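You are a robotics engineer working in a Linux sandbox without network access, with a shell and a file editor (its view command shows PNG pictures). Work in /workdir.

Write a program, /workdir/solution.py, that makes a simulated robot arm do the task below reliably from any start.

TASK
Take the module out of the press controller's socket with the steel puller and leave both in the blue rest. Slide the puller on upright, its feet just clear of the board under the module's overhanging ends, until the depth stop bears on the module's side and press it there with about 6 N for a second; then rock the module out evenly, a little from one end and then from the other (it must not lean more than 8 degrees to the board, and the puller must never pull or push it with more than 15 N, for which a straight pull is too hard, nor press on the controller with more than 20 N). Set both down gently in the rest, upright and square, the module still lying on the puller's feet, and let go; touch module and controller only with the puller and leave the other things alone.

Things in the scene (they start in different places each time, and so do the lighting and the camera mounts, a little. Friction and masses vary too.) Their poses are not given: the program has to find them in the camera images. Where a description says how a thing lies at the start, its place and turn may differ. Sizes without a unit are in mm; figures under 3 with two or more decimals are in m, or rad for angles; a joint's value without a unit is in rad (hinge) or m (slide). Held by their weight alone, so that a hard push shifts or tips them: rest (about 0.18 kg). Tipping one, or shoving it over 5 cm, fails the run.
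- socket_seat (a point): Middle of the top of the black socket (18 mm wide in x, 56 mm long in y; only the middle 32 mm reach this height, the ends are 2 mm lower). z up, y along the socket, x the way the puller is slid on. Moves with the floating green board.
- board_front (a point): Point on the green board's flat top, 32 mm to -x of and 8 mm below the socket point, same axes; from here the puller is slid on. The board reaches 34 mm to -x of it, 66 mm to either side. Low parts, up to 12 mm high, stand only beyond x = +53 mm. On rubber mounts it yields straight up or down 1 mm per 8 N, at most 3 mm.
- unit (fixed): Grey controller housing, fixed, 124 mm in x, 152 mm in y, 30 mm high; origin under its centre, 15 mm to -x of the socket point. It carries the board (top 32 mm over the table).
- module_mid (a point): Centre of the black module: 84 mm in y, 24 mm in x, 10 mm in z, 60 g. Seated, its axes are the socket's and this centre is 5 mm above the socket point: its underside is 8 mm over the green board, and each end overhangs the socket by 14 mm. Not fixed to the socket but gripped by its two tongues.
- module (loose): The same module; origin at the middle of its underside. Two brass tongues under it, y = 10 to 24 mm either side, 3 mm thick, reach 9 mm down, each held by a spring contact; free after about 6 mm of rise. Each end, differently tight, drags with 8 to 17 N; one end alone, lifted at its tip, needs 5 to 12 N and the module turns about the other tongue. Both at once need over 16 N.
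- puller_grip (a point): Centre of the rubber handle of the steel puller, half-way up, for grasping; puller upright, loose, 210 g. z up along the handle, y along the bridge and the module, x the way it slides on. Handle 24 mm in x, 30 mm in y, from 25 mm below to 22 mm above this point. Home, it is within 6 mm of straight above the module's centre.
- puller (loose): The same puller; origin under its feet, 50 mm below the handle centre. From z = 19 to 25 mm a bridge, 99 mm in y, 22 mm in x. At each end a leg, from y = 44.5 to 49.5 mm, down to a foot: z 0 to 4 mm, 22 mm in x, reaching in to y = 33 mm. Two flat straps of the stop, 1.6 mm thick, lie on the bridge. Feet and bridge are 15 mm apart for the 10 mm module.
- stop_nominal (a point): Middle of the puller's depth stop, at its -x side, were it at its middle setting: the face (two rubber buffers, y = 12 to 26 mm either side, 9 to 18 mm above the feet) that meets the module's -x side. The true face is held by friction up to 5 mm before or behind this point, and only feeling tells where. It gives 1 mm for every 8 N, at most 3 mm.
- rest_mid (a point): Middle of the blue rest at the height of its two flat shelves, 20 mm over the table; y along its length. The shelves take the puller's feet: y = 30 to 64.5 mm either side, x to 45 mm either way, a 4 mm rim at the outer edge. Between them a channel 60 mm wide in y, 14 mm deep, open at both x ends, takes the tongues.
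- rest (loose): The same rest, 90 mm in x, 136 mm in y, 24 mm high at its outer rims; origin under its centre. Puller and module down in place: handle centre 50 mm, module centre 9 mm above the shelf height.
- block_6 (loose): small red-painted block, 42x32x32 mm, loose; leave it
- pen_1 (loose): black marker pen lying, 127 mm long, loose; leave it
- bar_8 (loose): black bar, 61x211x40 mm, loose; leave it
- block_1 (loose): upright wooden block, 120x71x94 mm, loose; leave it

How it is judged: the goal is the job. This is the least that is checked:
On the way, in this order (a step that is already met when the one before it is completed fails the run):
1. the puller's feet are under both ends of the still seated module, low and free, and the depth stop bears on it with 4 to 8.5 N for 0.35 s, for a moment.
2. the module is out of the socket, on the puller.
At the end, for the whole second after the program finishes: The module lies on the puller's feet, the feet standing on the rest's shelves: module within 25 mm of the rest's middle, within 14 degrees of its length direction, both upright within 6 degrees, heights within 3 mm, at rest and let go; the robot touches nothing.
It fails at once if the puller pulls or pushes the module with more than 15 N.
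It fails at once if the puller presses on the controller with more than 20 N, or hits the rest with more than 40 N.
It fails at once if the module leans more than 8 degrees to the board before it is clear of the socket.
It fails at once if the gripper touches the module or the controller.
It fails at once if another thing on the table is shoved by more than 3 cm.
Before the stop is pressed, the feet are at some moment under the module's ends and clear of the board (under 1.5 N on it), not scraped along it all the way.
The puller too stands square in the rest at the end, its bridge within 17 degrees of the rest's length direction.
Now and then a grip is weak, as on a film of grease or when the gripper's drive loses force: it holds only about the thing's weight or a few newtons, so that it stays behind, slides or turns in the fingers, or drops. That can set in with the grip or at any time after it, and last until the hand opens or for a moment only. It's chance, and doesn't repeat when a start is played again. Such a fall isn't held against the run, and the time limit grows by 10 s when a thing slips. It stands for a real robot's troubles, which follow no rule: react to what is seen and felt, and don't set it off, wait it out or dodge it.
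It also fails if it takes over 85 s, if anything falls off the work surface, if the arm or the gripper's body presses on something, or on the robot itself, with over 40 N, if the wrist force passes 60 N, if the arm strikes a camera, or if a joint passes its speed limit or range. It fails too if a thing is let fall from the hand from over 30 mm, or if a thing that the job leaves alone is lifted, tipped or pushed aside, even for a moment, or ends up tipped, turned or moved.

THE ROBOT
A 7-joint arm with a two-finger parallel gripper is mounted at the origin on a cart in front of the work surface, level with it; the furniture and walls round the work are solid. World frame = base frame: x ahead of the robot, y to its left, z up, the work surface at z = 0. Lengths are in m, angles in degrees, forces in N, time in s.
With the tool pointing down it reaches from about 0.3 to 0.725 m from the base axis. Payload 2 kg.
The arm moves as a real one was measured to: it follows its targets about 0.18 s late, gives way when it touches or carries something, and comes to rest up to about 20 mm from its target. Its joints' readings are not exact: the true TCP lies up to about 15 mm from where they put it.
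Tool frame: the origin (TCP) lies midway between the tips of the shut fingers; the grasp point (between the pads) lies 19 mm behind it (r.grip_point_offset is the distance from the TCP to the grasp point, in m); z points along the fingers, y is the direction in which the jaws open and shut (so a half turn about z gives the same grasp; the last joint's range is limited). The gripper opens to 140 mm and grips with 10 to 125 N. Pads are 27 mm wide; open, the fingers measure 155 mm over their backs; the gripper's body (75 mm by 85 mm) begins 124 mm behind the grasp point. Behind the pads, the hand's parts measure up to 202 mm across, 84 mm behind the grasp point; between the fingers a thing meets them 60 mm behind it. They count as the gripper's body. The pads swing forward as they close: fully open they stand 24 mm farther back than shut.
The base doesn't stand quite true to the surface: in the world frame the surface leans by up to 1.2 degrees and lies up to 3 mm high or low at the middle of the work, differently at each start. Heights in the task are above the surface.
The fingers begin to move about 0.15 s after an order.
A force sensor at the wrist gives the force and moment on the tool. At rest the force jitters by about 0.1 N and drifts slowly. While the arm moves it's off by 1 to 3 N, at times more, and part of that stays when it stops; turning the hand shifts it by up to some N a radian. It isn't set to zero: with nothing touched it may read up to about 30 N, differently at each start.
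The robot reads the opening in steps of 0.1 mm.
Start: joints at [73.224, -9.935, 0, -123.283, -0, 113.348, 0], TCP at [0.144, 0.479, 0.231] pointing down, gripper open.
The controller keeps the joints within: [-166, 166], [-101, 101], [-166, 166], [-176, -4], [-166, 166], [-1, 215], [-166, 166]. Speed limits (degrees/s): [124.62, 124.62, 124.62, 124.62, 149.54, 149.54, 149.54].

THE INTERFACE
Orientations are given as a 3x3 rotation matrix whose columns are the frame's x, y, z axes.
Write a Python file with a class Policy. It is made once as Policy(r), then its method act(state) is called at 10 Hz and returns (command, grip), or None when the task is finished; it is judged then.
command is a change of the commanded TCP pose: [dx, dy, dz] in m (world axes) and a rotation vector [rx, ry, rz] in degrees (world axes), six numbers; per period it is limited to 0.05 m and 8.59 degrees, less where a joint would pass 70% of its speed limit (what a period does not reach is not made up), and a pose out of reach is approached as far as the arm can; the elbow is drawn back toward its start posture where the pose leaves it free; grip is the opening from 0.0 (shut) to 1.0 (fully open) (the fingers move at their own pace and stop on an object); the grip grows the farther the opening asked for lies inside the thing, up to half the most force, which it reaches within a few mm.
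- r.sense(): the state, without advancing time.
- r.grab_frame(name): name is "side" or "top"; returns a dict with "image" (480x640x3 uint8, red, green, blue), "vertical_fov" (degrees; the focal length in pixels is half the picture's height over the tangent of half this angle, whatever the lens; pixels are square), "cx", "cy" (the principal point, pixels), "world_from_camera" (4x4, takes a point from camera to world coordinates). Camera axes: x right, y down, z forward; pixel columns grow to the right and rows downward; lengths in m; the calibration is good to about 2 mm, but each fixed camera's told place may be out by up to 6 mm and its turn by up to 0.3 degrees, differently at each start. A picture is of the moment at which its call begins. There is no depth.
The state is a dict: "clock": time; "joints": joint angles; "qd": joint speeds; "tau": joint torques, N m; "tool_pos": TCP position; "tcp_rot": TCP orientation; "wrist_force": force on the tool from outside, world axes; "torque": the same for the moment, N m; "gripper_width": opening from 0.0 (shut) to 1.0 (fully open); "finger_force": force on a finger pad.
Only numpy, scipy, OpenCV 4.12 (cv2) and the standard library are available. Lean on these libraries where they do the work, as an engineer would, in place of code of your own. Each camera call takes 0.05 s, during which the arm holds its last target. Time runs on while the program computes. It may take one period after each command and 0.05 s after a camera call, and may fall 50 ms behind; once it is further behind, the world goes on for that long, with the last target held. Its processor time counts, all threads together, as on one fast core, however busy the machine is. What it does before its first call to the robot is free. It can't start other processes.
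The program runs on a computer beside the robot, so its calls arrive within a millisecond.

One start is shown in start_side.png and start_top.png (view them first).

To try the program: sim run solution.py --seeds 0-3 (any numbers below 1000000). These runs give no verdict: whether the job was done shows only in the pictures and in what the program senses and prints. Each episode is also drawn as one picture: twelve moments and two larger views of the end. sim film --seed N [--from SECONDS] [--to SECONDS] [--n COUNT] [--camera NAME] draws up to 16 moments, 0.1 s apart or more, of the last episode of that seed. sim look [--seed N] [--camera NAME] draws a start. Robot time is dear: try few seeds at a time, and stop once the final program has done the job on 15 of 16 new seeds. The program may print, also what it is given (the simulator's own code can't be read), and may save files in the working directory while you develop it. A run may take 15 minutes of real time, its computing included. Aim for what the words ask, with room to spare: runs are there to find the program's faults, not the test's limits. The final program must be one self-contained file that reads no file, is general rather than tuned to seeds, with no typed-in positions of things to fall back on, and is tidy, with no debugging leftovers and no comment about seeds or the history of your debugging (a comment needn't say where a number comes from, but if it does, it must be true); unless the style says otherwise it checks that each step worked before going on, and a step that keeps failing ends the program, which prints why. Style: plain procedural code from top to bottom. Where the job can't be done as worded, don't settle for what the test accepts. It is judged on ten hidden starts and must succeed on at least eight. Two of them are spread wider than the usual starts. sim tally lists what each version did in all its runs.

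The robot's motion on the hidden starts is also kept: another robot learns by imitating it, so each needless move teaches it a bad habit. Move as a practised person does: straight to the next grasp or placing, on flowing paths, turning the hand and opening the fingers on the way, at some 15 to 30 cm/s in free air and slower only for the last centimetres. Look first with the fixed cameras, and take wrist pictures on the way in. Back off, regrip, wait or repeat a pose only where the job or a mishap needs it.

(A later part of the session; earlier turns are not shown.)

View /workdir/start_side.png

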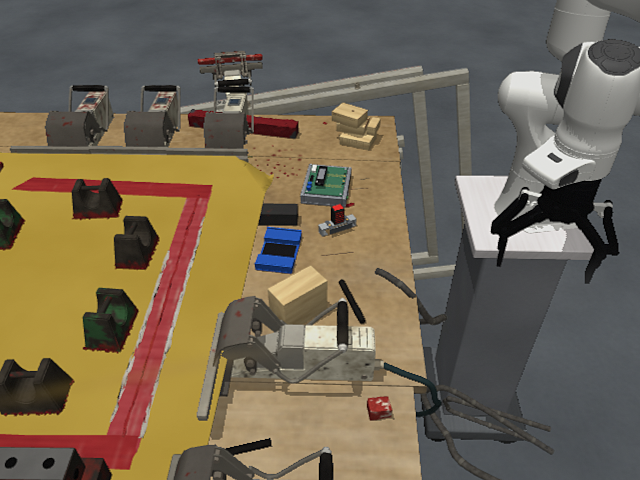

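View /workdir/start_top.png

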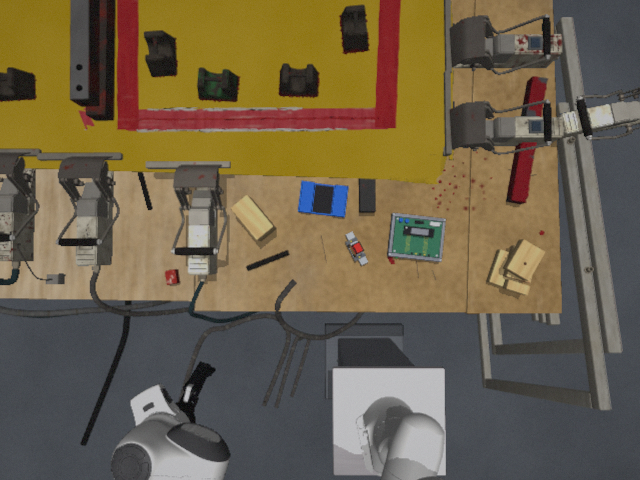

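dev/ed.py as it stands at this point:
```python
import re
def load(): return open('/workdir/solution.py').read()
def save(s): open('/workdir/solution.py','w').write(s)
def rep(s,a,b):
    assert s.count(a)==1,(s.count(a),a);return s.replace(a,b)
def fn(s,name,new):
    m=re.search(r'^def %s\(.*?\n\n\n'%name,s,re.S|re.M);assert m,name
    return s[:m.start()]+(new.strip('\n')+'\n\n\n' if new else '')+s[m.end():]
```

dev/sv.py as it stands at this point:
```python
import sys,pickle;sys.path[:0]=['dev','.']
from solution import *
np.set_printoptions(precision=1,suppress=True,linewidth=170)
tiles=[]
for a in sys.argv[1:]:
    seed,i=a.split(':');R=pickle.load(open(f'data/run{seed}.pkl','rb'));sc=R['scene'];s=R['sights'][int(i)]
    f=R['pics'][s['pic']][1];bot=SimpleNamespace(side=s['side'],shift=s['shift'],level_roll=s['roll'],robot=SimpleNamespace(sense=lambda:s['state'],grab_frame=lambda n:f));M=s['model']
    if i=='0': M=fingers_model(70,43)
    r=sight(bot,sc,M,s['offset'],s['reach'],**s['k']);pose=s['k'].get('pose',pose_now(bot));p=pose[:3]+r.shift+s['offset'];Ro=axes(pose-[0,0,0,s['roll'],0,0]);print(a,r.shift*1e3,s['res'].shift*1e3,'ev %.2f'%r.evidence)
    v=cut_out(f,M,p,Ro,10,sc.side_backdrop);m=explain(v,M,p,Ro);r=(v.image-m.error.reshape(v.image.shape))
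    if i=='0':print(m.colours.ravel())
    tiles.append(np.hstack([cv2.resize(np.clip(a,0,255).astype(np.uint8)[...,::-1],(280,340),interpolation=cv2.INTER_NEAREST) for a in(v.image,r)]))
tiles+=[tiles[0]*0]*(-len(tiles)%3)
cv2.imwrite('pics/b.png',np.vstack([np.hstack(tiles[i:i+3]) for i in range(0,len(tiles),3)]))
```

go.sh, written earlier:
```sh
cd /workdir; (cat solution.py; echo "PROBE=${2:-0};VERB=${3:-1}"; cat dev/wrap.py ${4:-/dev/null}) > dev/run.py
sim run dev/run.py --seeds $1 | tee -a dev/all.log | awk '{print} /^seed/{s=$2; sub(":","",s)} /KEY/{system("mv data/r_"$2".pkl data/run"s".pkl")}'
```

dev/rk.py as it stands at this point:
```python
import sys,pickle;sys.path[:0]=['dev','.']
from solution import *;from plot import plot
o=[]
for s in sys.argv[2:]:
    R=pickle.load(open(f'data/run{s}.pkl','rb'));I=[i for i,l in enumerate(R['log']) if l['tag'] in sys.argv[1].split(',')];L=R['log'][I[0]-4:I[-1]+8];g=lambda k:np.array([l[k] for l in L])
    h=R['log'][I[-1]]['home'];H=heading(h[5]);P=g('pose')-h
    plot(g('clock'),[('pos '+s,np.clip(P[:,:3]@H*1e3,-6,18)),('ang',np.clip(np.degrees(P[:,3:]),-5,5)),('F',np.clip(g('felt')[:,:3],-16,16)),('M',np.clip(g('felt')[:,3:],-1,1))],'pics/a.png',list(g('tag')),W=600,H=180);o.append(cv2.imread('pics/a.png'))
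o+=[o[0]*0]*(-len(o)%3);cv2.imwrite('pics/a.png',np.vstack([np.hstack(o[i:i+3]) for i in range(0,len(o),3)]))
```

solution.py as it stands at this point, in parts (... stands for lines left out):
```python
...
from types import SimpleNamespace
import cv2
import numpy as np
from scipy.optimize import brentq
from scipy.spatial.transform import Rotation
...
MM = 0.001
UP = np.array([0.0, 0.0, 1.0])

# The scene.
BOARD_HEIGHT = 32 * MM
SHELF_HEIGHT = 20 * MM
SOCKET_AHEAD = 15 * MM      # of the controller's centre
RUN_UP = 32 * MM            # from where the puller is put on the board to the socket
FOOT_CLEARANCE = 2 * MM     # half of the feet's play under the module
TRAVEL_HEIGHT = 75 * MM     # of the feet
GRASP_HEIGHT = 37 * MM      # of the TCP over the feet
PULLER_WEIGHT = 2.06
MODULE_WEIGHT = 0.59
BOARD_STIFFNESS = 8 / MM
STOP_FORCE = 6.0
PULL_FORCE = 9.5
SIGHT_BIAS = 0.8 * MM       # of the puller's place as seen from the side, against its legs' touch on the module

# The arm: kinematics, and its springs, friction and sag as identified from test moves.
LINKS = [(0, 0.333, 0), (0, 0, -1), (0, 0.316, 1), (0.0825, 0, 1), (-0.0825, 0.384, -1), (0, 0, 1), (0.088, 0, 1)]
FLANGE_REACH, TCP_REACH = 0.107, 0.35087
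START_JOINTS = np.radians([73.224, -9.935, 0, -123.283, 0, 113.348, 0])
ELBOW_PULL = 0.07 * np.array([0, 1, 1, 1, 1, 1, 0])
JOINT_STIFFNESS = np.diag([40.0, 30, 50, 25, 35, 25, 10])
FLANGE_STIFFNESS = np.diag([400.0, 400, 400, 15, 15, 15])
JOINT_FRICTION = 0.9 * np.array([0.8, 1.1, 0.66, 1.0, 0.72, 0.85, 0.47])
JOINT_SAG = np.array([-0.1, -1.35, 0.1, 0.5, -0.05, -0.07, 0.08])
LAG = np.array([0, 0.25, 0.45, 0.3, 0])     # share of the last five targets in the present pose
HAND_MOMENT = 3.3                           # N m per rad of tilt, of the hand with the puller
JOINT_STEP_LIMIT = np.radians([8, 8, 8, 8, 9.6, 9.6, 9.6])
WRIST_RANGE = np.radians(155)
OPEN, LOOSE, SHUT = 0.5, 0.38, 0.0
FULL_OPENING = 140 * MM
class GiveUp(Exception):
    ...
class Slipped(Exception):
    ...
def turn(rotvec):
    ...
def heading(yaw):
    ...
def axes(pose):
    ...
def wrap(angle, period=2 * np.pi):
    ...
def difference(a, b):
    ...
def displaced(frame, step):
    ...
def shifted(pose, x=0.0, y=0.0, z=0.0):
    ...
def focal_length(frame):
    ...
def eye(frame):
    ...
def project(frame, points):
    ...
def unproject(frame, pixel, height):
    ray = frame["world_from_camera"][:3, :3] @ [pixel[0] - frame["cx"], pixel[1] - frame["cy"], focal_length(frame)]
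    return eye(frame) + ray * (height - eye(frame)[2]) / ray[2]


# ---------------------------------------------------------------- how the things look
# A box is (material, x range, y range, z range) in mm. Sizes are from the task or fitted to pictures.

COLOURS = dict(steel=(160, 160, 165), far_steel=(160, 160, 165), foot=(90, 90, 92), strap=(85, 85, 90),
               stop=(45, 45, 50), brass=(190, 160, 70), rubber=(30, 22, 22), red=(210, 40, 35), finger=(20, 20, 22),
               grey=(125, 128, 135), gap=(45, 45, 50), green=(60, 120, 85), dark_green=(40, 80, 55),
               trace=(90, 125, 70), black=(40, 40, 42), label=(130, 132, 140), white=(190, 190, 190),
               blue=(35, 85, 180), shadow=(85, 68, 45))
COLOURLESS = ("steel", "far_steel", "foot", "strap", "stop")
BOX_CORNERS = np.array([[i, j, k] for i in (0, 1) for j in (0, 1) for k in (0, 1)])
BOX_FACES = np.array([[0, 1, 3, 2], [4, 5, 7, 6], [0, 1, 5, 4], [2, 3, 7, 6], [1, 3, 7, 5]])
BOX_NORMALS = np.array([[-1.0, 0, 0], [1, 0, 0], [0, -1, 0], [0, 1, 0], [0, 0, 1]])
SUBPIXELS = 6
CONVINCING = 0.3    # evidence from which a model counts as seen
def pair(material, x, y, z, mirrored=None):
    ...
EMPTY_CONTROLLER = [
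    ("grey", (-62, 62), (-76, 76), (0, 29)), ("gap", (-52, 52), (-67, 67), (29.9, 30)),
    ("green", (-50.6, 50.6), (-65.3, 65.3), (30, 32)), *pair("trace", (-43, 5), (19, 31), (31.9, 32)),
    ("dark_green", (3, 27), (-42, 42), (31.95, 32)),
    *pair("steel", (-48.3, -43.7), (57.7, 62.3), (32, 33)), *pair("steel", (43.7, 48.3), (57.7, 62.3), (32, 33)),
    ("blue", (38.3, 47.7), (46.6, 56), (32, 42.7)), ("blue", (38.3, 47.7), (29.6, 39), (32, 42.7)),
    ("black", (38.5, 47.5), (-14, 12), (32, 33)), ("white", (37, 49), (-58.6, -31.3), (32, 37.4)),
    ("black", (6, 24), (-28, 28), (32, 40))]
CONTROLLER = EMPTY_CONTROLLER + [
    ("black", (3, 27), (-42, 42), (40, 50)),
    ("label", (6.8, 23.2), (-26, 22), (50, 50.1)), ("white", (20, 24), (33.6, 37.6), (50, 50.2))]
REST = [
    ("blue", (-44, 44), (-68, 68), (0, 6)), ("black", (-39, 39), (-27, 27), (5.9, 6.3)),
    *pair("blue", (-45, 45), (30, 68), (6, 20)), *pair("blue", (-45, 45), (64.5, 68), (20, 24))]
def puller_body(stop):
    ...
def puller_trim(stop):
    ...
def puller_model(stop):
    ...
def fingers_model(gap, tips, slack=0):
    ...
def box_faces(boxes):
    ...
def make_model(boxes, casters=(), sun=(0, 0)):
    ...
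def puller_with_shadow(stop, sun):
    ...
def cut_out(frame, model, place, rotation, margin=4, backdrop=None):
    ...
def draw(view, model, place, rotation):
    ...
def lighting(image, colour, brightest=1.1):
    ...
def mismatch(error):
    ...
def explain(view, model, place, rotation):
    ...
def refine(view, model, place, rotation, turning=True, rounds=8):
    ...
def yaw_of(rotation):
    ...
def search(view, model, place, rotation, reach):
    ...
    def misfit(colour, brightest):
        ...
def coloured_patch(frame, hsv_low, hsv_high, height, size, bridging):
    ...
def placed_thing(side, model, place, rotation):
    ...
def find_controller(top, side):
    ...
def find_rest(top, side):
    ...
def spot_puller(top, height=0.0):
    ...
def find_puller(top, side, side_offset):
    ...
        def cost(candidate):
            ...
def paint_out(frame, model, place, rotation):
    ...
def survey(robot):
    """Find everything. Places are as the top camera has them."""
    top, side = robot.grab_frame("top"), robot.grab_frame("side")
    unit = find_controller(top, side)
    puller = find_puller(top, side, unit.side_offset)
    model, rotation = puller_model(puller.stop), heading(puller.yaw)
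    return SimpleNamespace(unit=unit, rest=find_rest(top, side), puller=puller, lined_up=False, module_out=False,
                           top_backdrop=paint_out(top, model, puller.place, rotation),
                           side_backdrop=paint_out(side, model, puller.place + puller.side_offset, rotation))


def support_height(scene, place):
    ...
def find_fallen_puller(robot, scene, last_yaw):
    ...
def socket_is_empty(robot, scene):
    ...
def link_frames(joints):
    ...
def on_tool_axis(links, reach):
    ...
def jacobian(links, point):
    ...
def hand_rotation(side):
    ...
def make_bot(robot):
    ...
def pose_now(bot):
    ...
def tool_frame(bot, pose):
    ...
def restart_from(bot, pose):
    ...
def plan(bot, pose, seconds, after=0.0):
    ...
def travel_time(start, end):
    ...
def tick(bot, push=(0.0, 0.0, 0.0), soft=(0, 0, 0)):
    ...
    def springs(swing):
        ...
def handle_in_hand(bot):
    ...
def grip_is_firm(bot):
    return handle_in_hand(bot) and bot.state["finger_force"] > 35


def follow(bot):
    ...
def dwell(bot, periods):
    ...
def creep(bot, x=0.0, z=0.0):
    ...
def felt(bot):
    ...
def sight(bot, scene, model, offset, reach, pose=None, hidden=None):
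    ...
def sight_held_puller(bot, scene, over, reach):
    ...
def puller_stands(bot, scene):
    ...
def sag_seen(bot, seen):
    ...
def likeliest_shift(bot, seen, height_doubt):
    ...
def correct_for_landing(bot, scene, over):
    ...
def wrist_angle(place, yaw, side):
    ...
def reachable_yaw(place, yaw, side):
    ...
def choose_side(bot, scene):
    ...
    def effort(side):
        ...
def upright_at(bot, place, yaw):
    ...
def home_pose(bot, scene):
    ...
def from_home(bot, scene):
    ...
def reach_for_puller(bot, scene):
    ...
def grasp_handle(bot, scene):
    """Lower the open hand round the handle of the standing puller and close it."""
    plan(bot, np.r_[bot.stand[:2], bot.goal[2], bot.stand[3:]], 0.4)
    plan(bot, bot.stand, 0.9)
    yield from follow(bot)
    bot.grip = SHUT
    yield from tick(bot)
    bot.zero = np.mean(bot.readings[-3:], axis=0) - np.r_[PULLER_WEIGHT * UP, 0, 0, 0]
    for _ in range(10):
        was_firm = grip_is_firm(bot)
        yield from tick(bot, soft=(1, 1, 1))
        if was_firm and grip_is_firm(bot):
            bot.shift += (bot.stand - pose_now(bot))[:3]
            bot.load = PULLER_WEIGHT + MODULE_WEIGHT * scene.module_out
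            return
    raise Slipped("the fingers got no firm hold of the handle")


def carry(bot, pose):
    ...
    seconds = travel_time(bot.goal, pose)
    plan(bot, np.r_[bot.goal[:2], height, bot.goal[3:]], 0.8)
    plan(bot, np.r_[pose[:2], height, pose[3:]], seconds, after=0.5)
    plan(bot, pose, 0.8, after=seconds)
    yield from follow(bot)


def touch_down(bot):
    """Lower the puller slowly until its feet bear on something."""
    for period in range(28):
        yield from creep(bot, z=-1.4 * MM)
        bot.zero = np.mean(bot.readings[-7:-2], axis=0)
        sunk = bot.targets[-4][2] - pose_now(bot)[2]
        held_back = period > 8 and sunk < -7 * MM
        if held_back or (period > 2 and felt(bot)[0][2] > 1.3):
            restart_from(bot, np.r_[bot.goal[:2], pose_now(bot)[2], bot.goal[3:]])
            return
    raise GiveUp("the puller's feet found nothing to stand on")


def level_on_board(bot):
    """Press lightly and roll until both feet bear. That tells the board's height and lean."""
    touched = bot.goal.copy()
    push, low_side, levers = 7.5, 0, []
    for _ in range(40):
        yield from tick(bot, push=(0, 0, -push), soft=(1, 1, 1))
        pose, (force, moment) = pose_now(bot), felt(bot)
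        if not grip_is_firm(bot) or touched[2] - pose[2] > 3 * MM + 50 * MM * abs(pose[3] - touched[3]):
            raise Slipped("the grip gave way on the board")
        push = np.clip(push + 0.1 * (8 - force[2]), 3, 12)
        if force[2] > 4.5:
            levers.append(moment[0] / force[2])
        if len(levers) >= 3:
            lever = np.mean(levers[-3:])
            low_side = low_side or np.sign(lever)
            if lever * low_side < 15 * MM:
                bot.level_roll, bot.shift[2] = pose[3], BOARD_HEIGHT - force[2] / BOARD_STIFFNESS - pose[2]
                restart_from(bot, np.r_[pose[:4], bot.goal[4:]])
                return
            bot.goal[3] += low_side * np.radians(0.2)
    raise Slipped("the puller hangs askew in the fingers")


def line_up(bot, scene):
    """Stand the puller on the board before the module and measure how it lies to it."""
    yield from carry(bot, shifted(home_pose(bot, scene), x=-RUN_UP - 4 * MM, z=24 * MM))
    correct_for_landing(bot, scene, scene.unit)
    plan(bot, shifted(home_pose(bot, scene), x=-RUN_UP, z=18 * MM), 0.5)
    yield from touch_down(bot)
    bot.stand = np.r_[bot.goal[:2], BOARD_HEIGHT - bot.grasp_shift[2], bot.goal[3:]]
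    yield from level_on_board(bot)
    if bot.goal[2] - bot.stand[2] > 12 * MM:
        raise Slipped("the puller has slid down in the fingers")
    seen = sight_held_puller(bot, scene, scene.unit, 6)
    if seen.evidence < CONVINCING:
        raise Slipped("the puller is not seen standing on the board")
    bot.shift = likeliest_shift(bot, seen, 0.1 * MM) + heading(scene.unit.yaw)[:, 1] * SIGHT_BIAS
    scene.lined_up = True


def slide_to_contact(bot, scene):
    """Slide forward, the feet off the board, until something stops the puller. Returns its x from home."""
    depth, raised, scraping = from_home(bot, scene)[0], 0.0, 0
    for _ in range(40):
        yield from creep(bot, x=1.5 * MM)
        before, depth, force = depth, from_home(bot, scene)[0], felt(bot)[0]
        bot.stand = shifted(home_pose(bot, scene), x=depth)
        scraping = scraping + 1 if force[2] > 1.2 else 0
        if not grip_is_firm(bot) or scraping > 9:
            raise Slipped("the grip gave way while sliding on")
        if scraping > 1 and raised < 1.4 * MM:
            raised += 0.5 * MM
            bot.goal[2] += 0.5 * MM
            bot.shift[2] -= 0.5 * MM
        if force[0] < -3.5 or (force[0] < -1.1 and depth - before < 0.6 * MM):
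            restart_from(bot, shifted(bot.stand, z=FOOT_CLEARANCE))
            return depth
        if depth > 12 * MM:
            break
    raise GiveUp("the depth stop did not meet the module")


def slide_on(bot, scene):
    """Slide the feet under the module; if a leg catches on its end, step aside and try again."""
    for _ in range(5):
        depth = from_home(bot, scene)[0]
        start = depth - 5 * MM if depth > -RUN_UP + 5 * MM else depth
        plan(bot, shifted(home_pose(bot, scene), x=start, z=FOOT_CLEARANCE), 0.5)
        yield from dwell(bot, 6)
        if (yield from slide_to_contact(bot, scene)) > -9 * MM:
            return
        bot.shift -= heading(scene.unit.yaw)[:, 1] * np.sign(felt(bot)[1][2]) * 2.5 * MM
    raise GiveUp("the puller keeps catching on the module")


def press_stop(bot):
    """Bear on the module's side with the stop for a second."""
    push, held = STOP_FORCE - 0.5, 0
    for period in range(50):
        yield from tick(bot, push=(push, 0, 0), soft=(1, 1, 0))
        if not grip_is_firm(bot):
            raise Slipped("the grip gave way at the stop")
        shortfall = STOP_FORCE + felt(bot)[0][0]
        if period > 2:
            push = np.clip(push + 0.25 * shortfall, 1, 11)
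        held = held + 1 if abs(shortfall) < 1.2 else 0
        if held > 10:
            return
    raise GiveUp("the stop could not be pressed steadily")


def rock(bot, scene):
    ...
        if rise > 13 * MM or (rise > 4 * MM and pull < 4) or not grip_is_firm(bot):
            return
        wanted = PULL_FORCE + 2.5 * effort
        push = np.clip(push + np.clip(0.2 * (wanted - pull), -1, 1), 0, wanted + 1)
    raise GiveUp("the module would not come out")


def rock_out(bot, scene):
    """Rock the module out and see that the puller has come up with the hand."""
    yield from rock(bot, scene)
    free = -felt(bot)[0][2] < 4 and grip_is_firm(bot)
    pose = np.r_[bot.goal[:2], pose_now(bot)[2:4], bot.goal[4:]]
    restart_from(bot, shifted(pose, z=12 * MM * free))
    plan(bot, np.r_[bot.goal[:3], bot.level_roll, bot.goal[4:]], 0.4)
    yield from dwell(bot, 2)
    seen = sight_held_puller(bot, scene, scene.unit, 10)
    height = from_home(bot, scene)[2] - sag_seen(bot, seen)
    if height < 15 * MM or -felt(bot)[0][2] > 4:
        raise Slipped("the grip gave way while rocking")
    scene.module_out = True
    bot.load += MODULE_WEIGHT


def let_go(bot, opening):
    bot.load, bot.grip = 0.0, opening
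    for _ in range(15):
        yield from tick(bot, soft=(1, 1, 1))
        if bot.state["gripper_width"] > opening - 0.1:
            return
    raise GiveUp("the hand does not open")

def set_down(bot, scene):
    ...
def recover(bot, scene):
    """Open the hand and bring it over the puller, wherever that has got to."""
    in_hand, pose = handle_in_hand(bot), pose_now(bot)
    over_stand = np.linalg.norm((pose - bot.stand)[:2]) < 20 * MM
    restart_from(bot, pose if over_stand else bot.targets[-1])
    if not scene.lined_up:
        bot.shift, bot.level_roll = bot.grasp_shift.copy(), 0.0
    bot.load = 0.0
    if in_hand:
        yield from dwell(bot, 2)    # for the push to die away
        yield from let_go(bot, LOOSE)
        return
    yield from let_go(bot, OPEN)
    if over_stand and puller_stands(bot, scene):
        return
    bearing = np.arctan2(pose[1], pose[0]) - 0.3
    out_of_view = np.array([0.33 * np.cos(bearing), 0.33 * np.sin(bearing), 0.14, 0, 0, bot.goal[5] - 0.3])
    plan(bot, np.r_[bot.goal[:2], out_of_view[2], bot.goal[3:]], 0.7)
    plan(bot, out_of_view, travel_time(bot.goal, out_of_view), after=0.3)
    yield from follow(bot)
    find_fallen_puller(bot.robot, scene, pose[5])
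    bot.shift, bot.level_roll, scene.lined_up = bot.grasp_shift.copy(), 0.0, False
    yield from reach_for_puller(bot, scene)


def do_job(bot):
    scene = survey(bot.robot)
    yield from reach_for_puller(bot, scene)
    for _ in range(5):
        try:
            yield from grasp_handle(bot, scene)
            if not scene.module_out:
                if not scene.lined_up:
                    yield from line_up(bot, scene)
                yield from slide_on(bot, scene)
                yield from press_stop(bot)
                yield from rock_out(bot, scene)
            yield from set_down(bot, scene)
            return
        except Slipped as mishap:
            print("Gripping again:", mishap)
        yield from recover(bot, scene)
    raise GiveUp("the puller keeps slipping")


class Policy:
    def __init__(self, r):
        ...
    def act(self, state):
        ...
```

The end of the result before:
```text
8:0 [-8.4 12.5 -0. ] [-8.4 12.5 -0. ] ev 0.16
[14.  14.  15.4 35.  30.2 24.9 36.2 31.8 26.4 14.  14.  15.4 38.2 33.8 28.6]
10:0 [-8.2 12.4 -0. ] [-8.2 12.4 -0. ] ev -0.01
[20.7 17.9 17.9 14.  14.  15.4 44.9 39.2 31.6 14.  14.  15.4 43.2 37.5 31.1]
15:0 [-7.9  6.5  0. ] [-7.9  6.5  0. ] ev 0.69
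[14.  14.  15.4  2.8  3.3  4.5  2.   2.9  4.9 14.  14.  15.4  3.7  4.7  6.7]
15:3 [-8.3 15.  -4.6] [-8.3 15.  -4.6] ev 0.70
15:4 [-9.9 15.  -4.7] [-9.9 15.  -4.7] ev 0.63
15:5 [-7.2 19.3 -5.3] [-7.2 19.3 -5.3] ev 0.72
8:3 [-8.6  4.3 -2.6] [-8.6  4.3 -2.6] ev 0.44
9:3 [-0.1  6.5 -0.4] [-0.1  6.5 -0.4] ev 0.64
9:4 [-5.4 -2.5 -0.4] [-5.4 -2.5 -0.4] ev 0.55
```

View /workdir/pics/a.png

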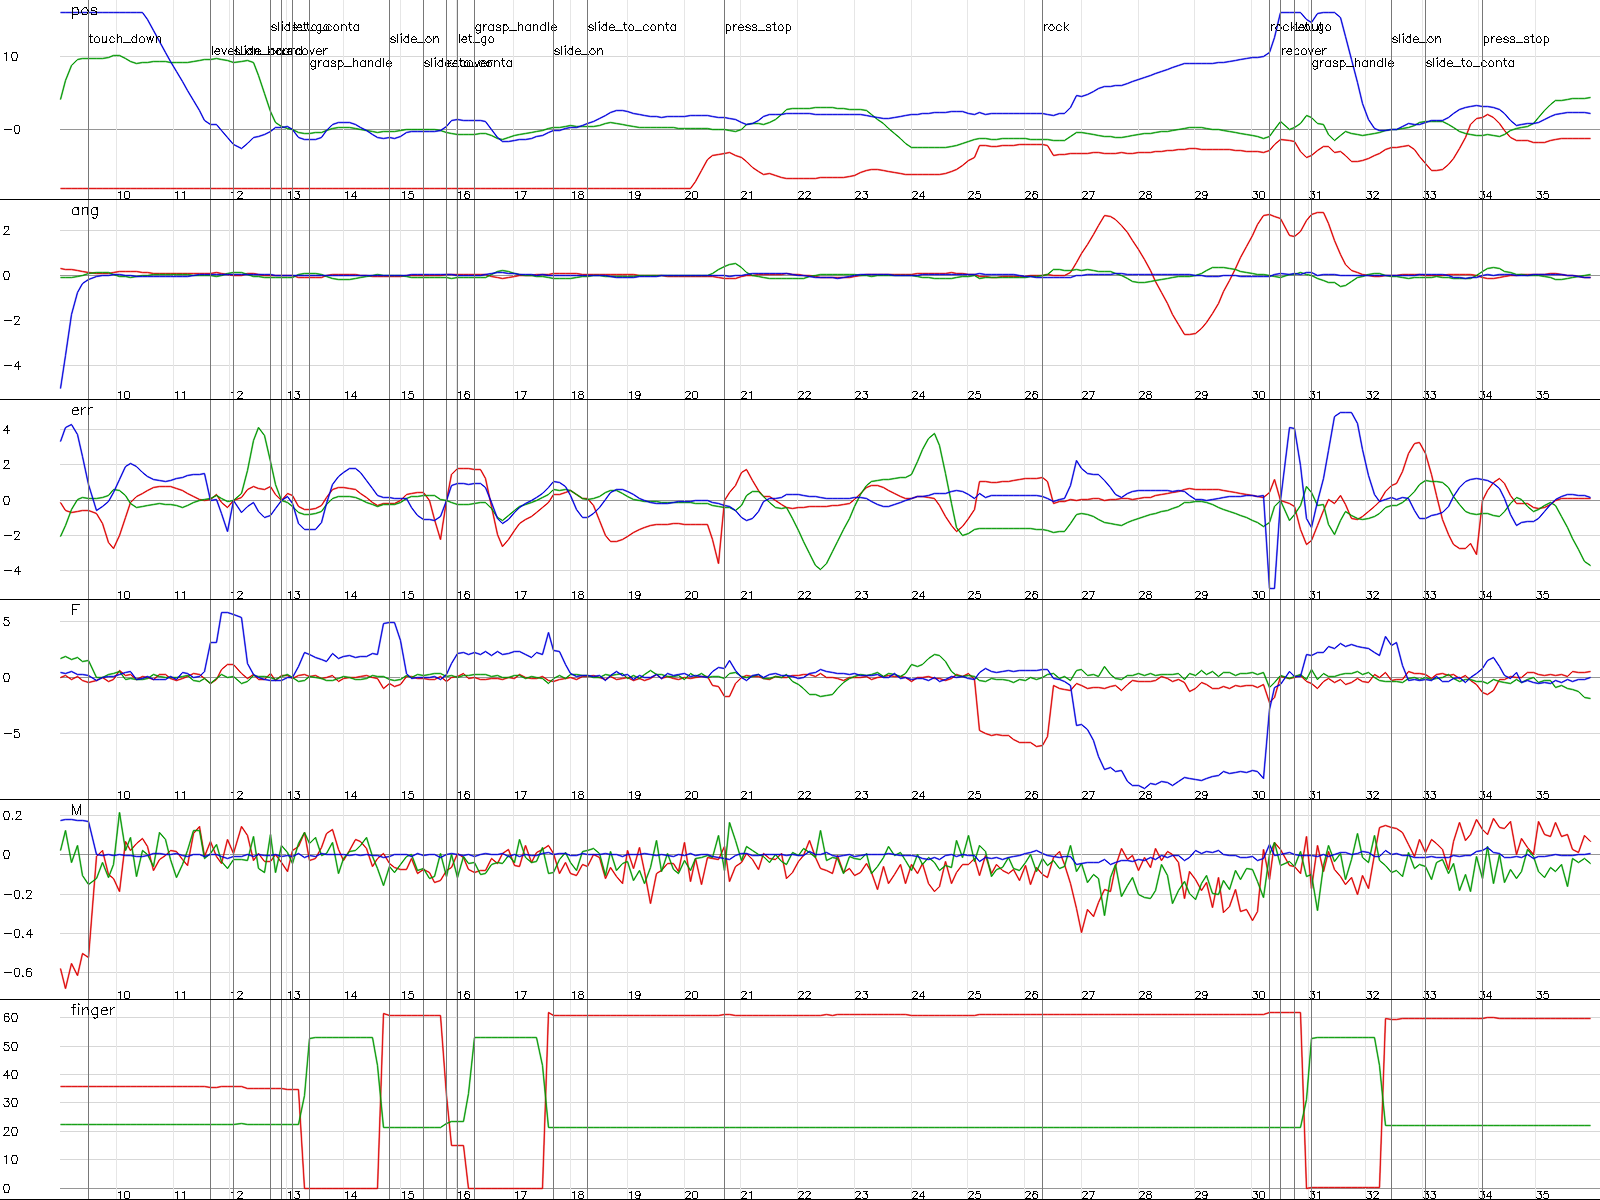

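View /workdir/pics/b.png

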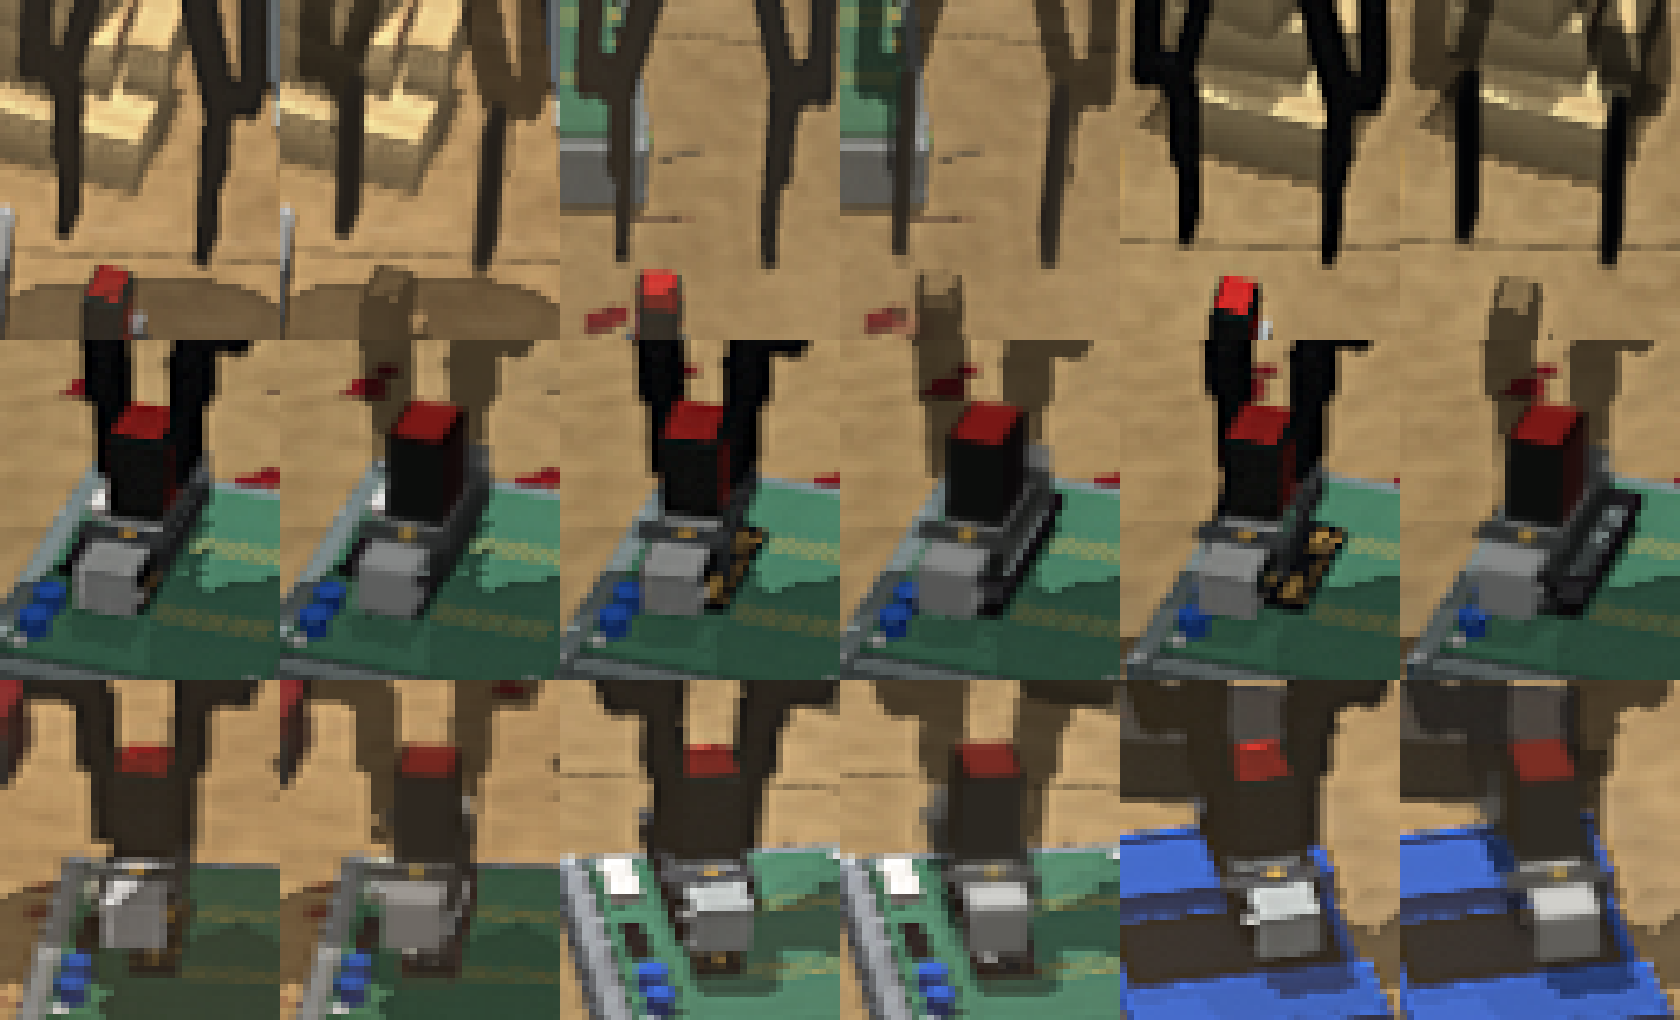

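```bash
cd /workdir; python3 - <<'E'
import sys;sys.path.insert(0,'/workdir/dev')
from ed import *
s=load()
s=rep(s,"finger=(20, 20, 22)","finger=(26, 24, 22)")
s=rep(s,'["finger_force"] > 35','["finger_force"] > 45')
s=fn(s,'rock_out','''
def rock_out(bot, scene):
    """Rock the module out, and see that it is the puller that has come up and not the hand alone."""
    for _ in range(4):
        yield from rock(bot, scene)
        free = -felt(bot)[0][2] < 4 and grip_is_firm(bot)
        pose = np.r_[bot.goal[:2], pose_now(bot)[2:4], bot.goal[4:]]
        restart_from(bot, shifted(pose, z=12 * MM * free))
        plan(bot, np.r_[bot.goal[:3], bot.level_roll, bot.goal[4:]], 0.3)
        yield from follow(bot)
        sag = sag_seen(bot, sight_held_puller(bot, scene, scene.unit, 12))
        if from_home(bot, scene)[2] - sag > CLEAR_OF_SOCKET and -felt(bot)[0][2] < 4:
            scene.module_out = True
            bot.load += MODULE_WEIGHT
            return
        if sag > 3 * MM or not grip_is_firm(bot):
            raise Slipped("the grip gave way while rocking")
    raise GiveUp("the module keeps catching in the socket")
''')
s=rep(s,"TRAVEL_HEIGHT =","CLEAR_OF_SOCKET = 13 * MM   # height of the feet over the board when the tongues leave the socket\nTRAVEL_HEIGHT =")
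s=rep(s,'''            if not scene.module_out:
                if not scene.lined_up:
                    yield from line_up(bot, scene)
                yield from slide_on(bot, scene)
                yield from press_stop(bot)
''','''            if not scene.lined_up:
                yield from line_up(bot, scene)
            if not scene.pressed:
                yield from slide_on(bot, scene)
                yield from press_stop(bot, scene)
            if not scene.module_out:
''')
s=rep(s,"def press_stop(bot):","def press_stop(bot, scene):")
s=rep(s,"        if held > 10:\n","        if held > 10:\n            scene.pressed = True\n")
s=rep(s,"puller=puller, lined_up=False, module_out=False,","puller=puller,\n                           lined_up=False, pressed=False, module_out=False,")
s=rep(s,"    bot.shift, bot.level_roll, scene.lined_up = bot.grasp_shift.copy(), 0.0, False\n","    bot.shift, bot.level_roll = bot.grasp_shift.copy(), 0.0\n    scene.lined_up = scene.pressed = scene.module_out\n")
s=rep(s,"bot.stand[3:]], 0.4)\n    plan(bot, bot.stand, 0.9)","bot.stand[3:]], 0.4)\n    plan(bot, bot.stand, 0.4 + abs(bot.goal[2] - bot.stand[2]) / 0.12)")
s=rep(s,"SIGHT_BIAS = 0.8","SIGHT_BIAS = 0.7")
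s=rep(s,"[]\n    for _ in range(40):","[]\n    for _ in range(45):")
save(s)
E
python3 dev/sv.py 2:0 8:0 9:0 10:0 11:0 12:0 13:0 14:0 15:0 | grep ev; bash dev/go.sh 10 0 0; bash dev/go.sh 15-21 0 1
```

```text
2:0 [-3.9  6.7  0. ] [-3.9  6.7  0. ] ev 0.71
8:0 [-8.4 12.4 -0. ] [-8.4 12.5 -0. ] ev 0.38
9:0 [-1.6  8.  -0. ] [-1.8 -0.2 -0. ] ev 0.75
10:0 [-8.2 12.4  0. ] [-8.2 12.4 -0. ] ev 0.37
11:0 [-17.    5.6  -0. ] [-17.    5.4   0. ] ev 0.72
12:0 [-9.5 12.2 -0. ] [-9.5 12.2 -0. ] ev 0.71
13:0 [-4.4 10.2 -0. ] [-4.3 10.1 -0. ] ev 0.78
14:0 [-9.8 13.6 -0. ] [-9.9 13.6 -0. ] ev 0.76
15:0 [-7.9  6.5  0. ] [-7.9  6.5  0. ] ev 0.69
seed 10: ran (26.63 s, 0.28 s of it while the program computed)
  peaks (forces smoothed over 0.04 s; joint_speed as a share of its limit): {'wrist_N': 12.23, 'joint_speed': 0.47}
  printed:
    KEY 0.467348 unit [ 0.5  -0.16  0.  ] 4 puller [0.43 0.06 0.  ] -180 -9 rest [0.56 0.17 0.  ]
     contact -2.8 (expected -3) [-1.55  0.11  0.52] [-0.05 -0.01 -0.01]
seed 10 drawn, picture: /workdir/pics/film_44_10.png
1 run
seed 15: ran (28.49 s, 0.34 s of it while the program computed)
  peaks (forces smoothed over 0.04 s; joint_speed as a share of its limit): {'wrist_N': 12.21, 'joint_speed': 0.49}
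  printed:
    KEY 0.434310 unit [0.49 0.1  0.  ] -18 puller [ 0.46 -0.09  0.  ] 166 -9 rest [ 0.58 -0.21  0.  ]
     see t3.8 [-7.89  6.57 -0.  ] d [-7.89  6.57] ev 0.69 h 24.0
     see t9.3 [-9.95 16.72 -1.21] d [-1.57 12.9 ] ev 0.75 h 14.2
     see t12.4 [-10.01  12.1   -4.21] d [0.46 7.68] ev 0.75 h -7.9
     contact -1.6 (expected -3) [-1.29 -0.05  0.58] [ 0.02 -0.04 -0.02]
     see t21.1 [-9.29 14.95 -4.21] d [0.51 2.18] ev 0.69 h 21.8
     see t23.7 [-7.31 13.35 -4.21] d [2.48 0.58] ev 0.83 h 9.6
     see t27.0 [-8.   16.13 -4.41] d [-0.7   3.07] ev 0.75 h 61.6
seed 16: ran (24.32 s, 0.37 s of it while the program computed)
  peaks (forces smoothed over 0.04 s; joint_speed as a share of its limit): {'wrist_N': 11.84, 'joint_speed': 0.22}
  printed:
    KEY 0.437433 unit [0.54 0.18 0.  ] 12 puller [0.53 0.03 0.  ] -28 -11 rest [ 0.58 -0.13  0.  ]
     see t3.7 [-11.01   8.01  -0.  ] d [-11.01   8.01] ev 0.62 h 20.5
     see t7.0 [-15.09   0.03  -1.32] d [-3.47 -4.41] ev 0.75 h 29.5
     see t9.6 [-14.57   1.71  -0.05] d [ 0.52 -0.48] ev 0.81 h -0.5
     contact -1.2 (expected -1) [-1.21 -0.01  0.78] [ 0.02 -0.   -0.01]
     see t17.2 [-14.71   3.19  -0.05] d [0.01 0.79] ev 0.63 h 26.3
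     see t19.9 [-13.11   9.12  -0.05] d [1.61 6.73] ev 0.82 h 6.7
     see t22.8 [-11.88   5.9   -2.83] d [1.03 0.84] ev 0.80 h 67.2
seed 17: ran (24.83 s, 0.38 s of it while the program computed)
  peaks (forces smoothed over 0.04 s; joint_speed as a share of its limit): {'wrist_N': 11.98, 'joint_speed': 0.56}
  printed:
    KEY 0.450314 unit [0.53 0.23 0.  ] -11 puller [0.5  0.06 0.  ] 65 -11 rest [ 0.55 -0.17  0.  ]
     see t3.5 [-14.42  10.92  -0.  ] d [-14.42  10.92] ev 0.83 h 19.9
     see t7.4 [-17.39   8.18  -2.78] d [-2.1   1.77] ev 0.71 h 23.1
     see t10.5 [-16.58   3.5   -5.33] d [ 0.79 -3.89] ev 0.70 h 3.0
     contact 0.3 (expected -1) [-1.14 -0.13  0.24] [ 0.04 -0.06  0.  ]
     see t17.1 [-16.85   4.96  -5.33] d [-0.4   0.77] ev 0.62 h 23.8
     see t20.1 [-13.43   1.37  -5.33] d [ 3.02 -2.82] ev 0.79 h 16.4
     see t23.3 [-13.14   5.51  -4.09] d [0.37 2.34] ev 0.75 h 61.4
seed 18: ran (28.01 s, 0.36 s of it while the program computed)
  peaks (forces smoothed over 0.04 s; joint_speed as a share of its limit): {'wrist_N': 11.93, 'joint_speed': 0.56}
  printed:
    KEY 0.407054 unit [ 0.55 -0.09  0.  ] -17 puller [ 0.51  0.08 -0.  ] -88 -15 rest [0.6  0.27 0.  ]
     see t3.5 [ -5.83 -13.13   0.  ] d [ -5.83 -13.13] ev 0.85 h 37.3
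     see t7.4 [-6.21 12.3   5.56] d [ 0.69 19.5 ] ev 0.70 h 11.9
     see t12.0 [-6.96 15.45  5.45] d [-1.69 22.02] ev 0.72 h -17.6
     contact 3.2 (expected 3) [-1.16 -0.06  0.26] [-0.01 -0.03 -0.02]
     see t21.1 [-5.87 17.38  5.45] d [0.89 1.27] ev 0.70 h 27.5
     see t24.0 [-11.82  11.77   5.45] d [-5.06 -4.35] ev 0.84 h 13.7
     see t26.5 [-12.77  12.26   6.98] d [-0.74 -1.03] ev 0.79 h 73.6
seed 19: ran (29.07 s, 0.37 s of it while the program computed)
  peaks (forces smoothed over 0.04 s; joint_speed as a share of its limit): {'wrist_N': 12.57, 'joint_speed': 0.3}
  printed:
    KEY 0.424896 unit [ 0.54 -0.08  0.  ] -18 puller [0.46 0.04 0.  ] 2 -11 rest [0.57 0.24 0.  ]
     see t3.5 [-4.92 12.85  0.  ] d [-4.92 12.85] ev 0.45 h 18.2
     see t6.8 [-5.93 11.25 -3.36] d [-0.66  3.9 ] ev 0.75 h 19.7
    Gripping again: the grip gave way on the board
     see t11.7 [-6.01 12.18 -5.4 ] d [0.33 5.26] ev 0.72 h 19.7
     see t13.8 [-5.85 11.6  -5.29] d [0.04 2.56] ev 0.68 h -2.9
     contact -0.5 (expected -1) [-1.24  0.02  0.22] [-0.   -0.19 -0.02]
     see t22.5 [-5.03 13.72 -5.29] d [0.6  1.46] ev 0.65 h 29.2
     see t25.1 [-10.23   7.12  -5.29] d [-4.59 -5.15] ev 0.81 h 17.4
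     see t27.6 [-10.28   8.76  -3.28] d [ 0.14 -0.51] ev 0.73 h 74.7
seed 20: ran (27.67 s, 0.42 s of it while the program computed)
  peaks (forces smoothed over 0.04 s; joint_speed as a share of its limit): {'wrist_N': 11.9, 'joint_speed': 0.57}
  printed:
    KEY 0.449173 unit [ 0.58 -0.16  0.  ] 1 puller [0.46 0.01 0.  ] -125 -11 rest [0.51 0.18 0.  ]
     see t3.6 [-10.42   3.58   0.  ] d [-10.42   3.58] ev 0.81 h 25.2
     see t8.5 [-7.17 -1.22 -0.57] d [ 4.53 -3.29] ev 0.82 h 25.9
     see t12.4 [-8.28 -2.28 -4.52] d [-0.97 -3.31] ev 0.81 h 1.3
     contact -0.9 (expected -1) [-1.3   0.14  0.26] [-0.12 -0.03 -0.  ]
     see t20.4 [-8.66 -0.55 -4.52] d [-0.37  1.03] ev 0.70 h 24.6
     see t23.1 [-13.42 -11.94  -4.52] d [ -5.13 -10.35] ev 0.77 h 24.3
     see t26.2 [-12.56  -7.46  -0.13] d [ 0.94 -0.48] ev 0.84 h 67.6
seed 21: ran (26.97 s, 0.33 s of it while the program computed)
  peaks (forces smoothed over 0.04 s; joint_speed as a share of its limit): {'wrist_N': 12.07, 'joint_speed': 0.53}
  printed:
    KEY 0.483294 unit [0.59 0.17 0.  ] -0 puller [0.48 0.06 0.  ] -164 -11 rest [ 0.48 -0.12  0.  ]
     see t3.4 [-3.45 16.37 -0.  ] d [-3.45 16.37] ev 0.55 h 13.9
     see t8.7 [-5.56  4.91 -4.93] d [-0.91 -3.52] ev 0.75 h 26.8
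     see t12.1 [-6.18 10.91 -2.47] d [-0.55  4.19] ev 0.80 h -4.5
     contact -0.3 (expected -1) [-1.27 -0.06  0.25] [-0.01 -0.12 -0.01]
     see t20.1 [-6.36 12.71 -2.47] d [-0.19  1.1 ] ev 0.31 h 28.3
     see t22.7 [-3.32 18.01 -2.47] d [2.85 6.39] ev 0.84 h 8.8
     see t25.5 [-2.77 14.53 -5.16] d [0.72 0.62] ev 0.78 h 68.5
seed 15 drawn, picture: /workdir/pics/film_51_15.png
seed 16 drawn, picture: /workdir/pics/film_51_16.png
seed 17 drawn, picture: /workdir/pics/film_51_17.png
seed 18 drawn, picture: /workdir/pics/film_51_18.png
seed 19 drawn, picture: /workdir/pics/film_51_19.png
seed 20 drawn, picture: /workdir/pics/film_51_20.png
seed 21 drawn, picture: /workdir/pics/film_51_21.png
7 run
```

```bash
cd /workdir; python3 dev/sv.py 18:0 9:0 19:0 21:0 21:3 17:2; cat > dev/end.py <<'E'
import sys,pickle;sys.path[:0]=['dev','.']
from solution import *
T=[]
for s in sys.argv[1:]:
    R=pickle.load(open(f'data/run{s}.pkl','rb'));sc=R['scene'];t,f=R['pics'][-2][1],R['pics'][-1][1];o=[]
    for fr,p,w in((f,sc.rest.place+sc.rest.side_offset+.04*UP,28),(t,sc.unit.place+.03*UP,32)):
        c=project(fr,p).astype(int);o.append(cv2.resize(fr['image'][c[1]-w:c[1]+w,c[0]-w:c[0]+w,::-1],(300,300) if fr is f else (150,150),interpolation=cv2.INTER_CUBIC))
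    o[1]=np.vstack([o[1],o[1]*0]);im=np.hstack(o);cv2.putText(im,s,(310,200),0,1,(255,255,255));T.append(im)
    L=R['log'];g=lambda tag,k:np.array([l[k] for l in L if l['tag'] in tag.split()]);rel=lambda tag:g(tag,'pose')-g(tag,'home')
    i=max(i for i,l in enumerate(L) if l['tag']=='let_go');pr=-g('press_stop','felt')[-11:,0];z=rel('slide_to_contact')[-14:,2]*1e3
    j=max(i for i,l in enumerate(L) if l['tag']=='touch_down')
    print(s,'t %.1f level %.1f slide z %.1f..%.1f press %.1f..%.1f max %.1f z %.1f Fz %.1f | pull %.1f roll %.1f | board %.1f rest %.1f | weight %.2f | q7 %.0f'%(L[-1]['clock'],np.degrees(L[-1]['home'][3]),z.min(),z.max(),pr.min(),pr.max(),-g('press_stop','felt')[:,0].min(),rel('press_stop')[-5,2]*1e3,g('press_stop','felt')[-8:,2].mean(),np.linalg.norm(g('rock rock_out','felt')[:,:3],axis=1).max(),np.degrees(abs(rel('rock')[:,3]).max()),g('level_on_board','felt')[:,2].max(),max(l['felt'][2] for l in L[j:]),np.mean([l['felt'][2] for l in L[i+1:]]),max(abs(l['joints'][6]) for l in L)))
T+=[T[0]*0]*(-len(T)%4);cv2.imwrite('pics/e.png',np.vstack([np.hstack(T[i:i+4]) for i in range(0,len(T),4)]))
E
python3 dev/end.py 10 15 16 17 18 19 20 21
```

View /workdir/pics/b.png

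View /workdir/pics/e.png

```text
18:0 [ -5.8 -13.1   0. ] [ -5.8 -13.1   0. ] ev 0.85
[ 12.4  11.5  13.3  18.2  16.8  15.4  18.2  16.8  15.4 -43.2 -60.2 -47.6  13.5  12.9  15.5]
9:0 [-1.6  8.  -0. ] [-1.8 -0.2 -0. ] ev 0.75
[18.2 16.8 15.4 41.4 34.8 27.6 18.2 16.8 15.4 39.4 32.4 25.4 40.9 32.7 25.4]
19:0 [-4.9 12.9  0. ] [-4.9 12.9  0. ] ev 0.45
[18.2 16.8 15.4 24.1 18.8 13.2 18.2 16.8 15.4  3.   2.9  5.4 -0.3  1.9  6.3]
21:0 [-3.5 16.4 -0. ] [-3.5 16.4 -0. ] ev 0.55
[ 9.8  9.2  8.1 18.2 16.8 15.4  9.3  9.2  9.7 18.2 16.8 15.4 11.6 11.4 10.9]
21:3 [-6.4 12.7 -2.5] [-6.4 12.7 -2.5] ev 0.31
17:2 [-16.6   3.5  -5.3] [-16.6   3.5  -5.3] ev 0.70
10 t 25.0 level -1.2 slide z 1.6..2.0 press 1.9..6.0 max 6.0 z 2.1 Fz 0.6 | pull 10.7 roll 2.7 | board 8.0 rest 4.9 | weight 2.30 | q7 119
15 t 26.9 level 0.7 slide z 1.7..2.1 press 1.7..6.0 max 6.0 z 1.9 Fz 0.7 | pull 10.3 roll 2.7 | board 8.1 rest 4.6 | weight 2.26 | q7 108
16 t 22.7 level -0.8 slide z 1.8..2.4 press 2.2..6.5 max 6.5 z 2.0 Fz 1.2 | pull 9.7 roll 2.7 | board 7.9 rest 5.1 | weight 2.55 | q7 120
17 t 23.2 level 2.1 slide z 1.8..2.0 press 1.9..6.3 max 6.3 z 2.0 Fz 1.0 | pull 10.0 roll 2.7 | board 8.1 rest 4.3 | weight 2.14 | q7 124
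18 t 26.4 level -2.9 slide z 1.8..2.0 press 2.0..6.3 max 6.3 z 2.0 Fz 1.0 | pull 10.4 roll 2.7 | board 8.1 rest 6.7 | weight 2.45 | q7 84
19 t 27.5 level 0.0 slide z 1.7..2.1 press 4.4..6.1 max 6.1 z 2.0 Fz 1.0 | pull 10.6 roll 2.7 | board 8.2 rest 6.2 | weight 2.29 | q7 88
20 t 26.1 level -4.9 slide z 1.8..2.0 press 1.7..6.1 max 6.1 z 2.0 Fz 1.0 | pull 10.6 roll 2.7 | board 8.0 rest 4.0 | weight 2.62 | q7 108
21 t 25.4 level -2.6 slide z 1.7..2.9 press 1.7..6.0 max 6.0 z 2.0 Fz 1.3 | pull 10.1 roll 2.7 | board 7.9 rest 3.8 | weight 2.32 | q7 88
```

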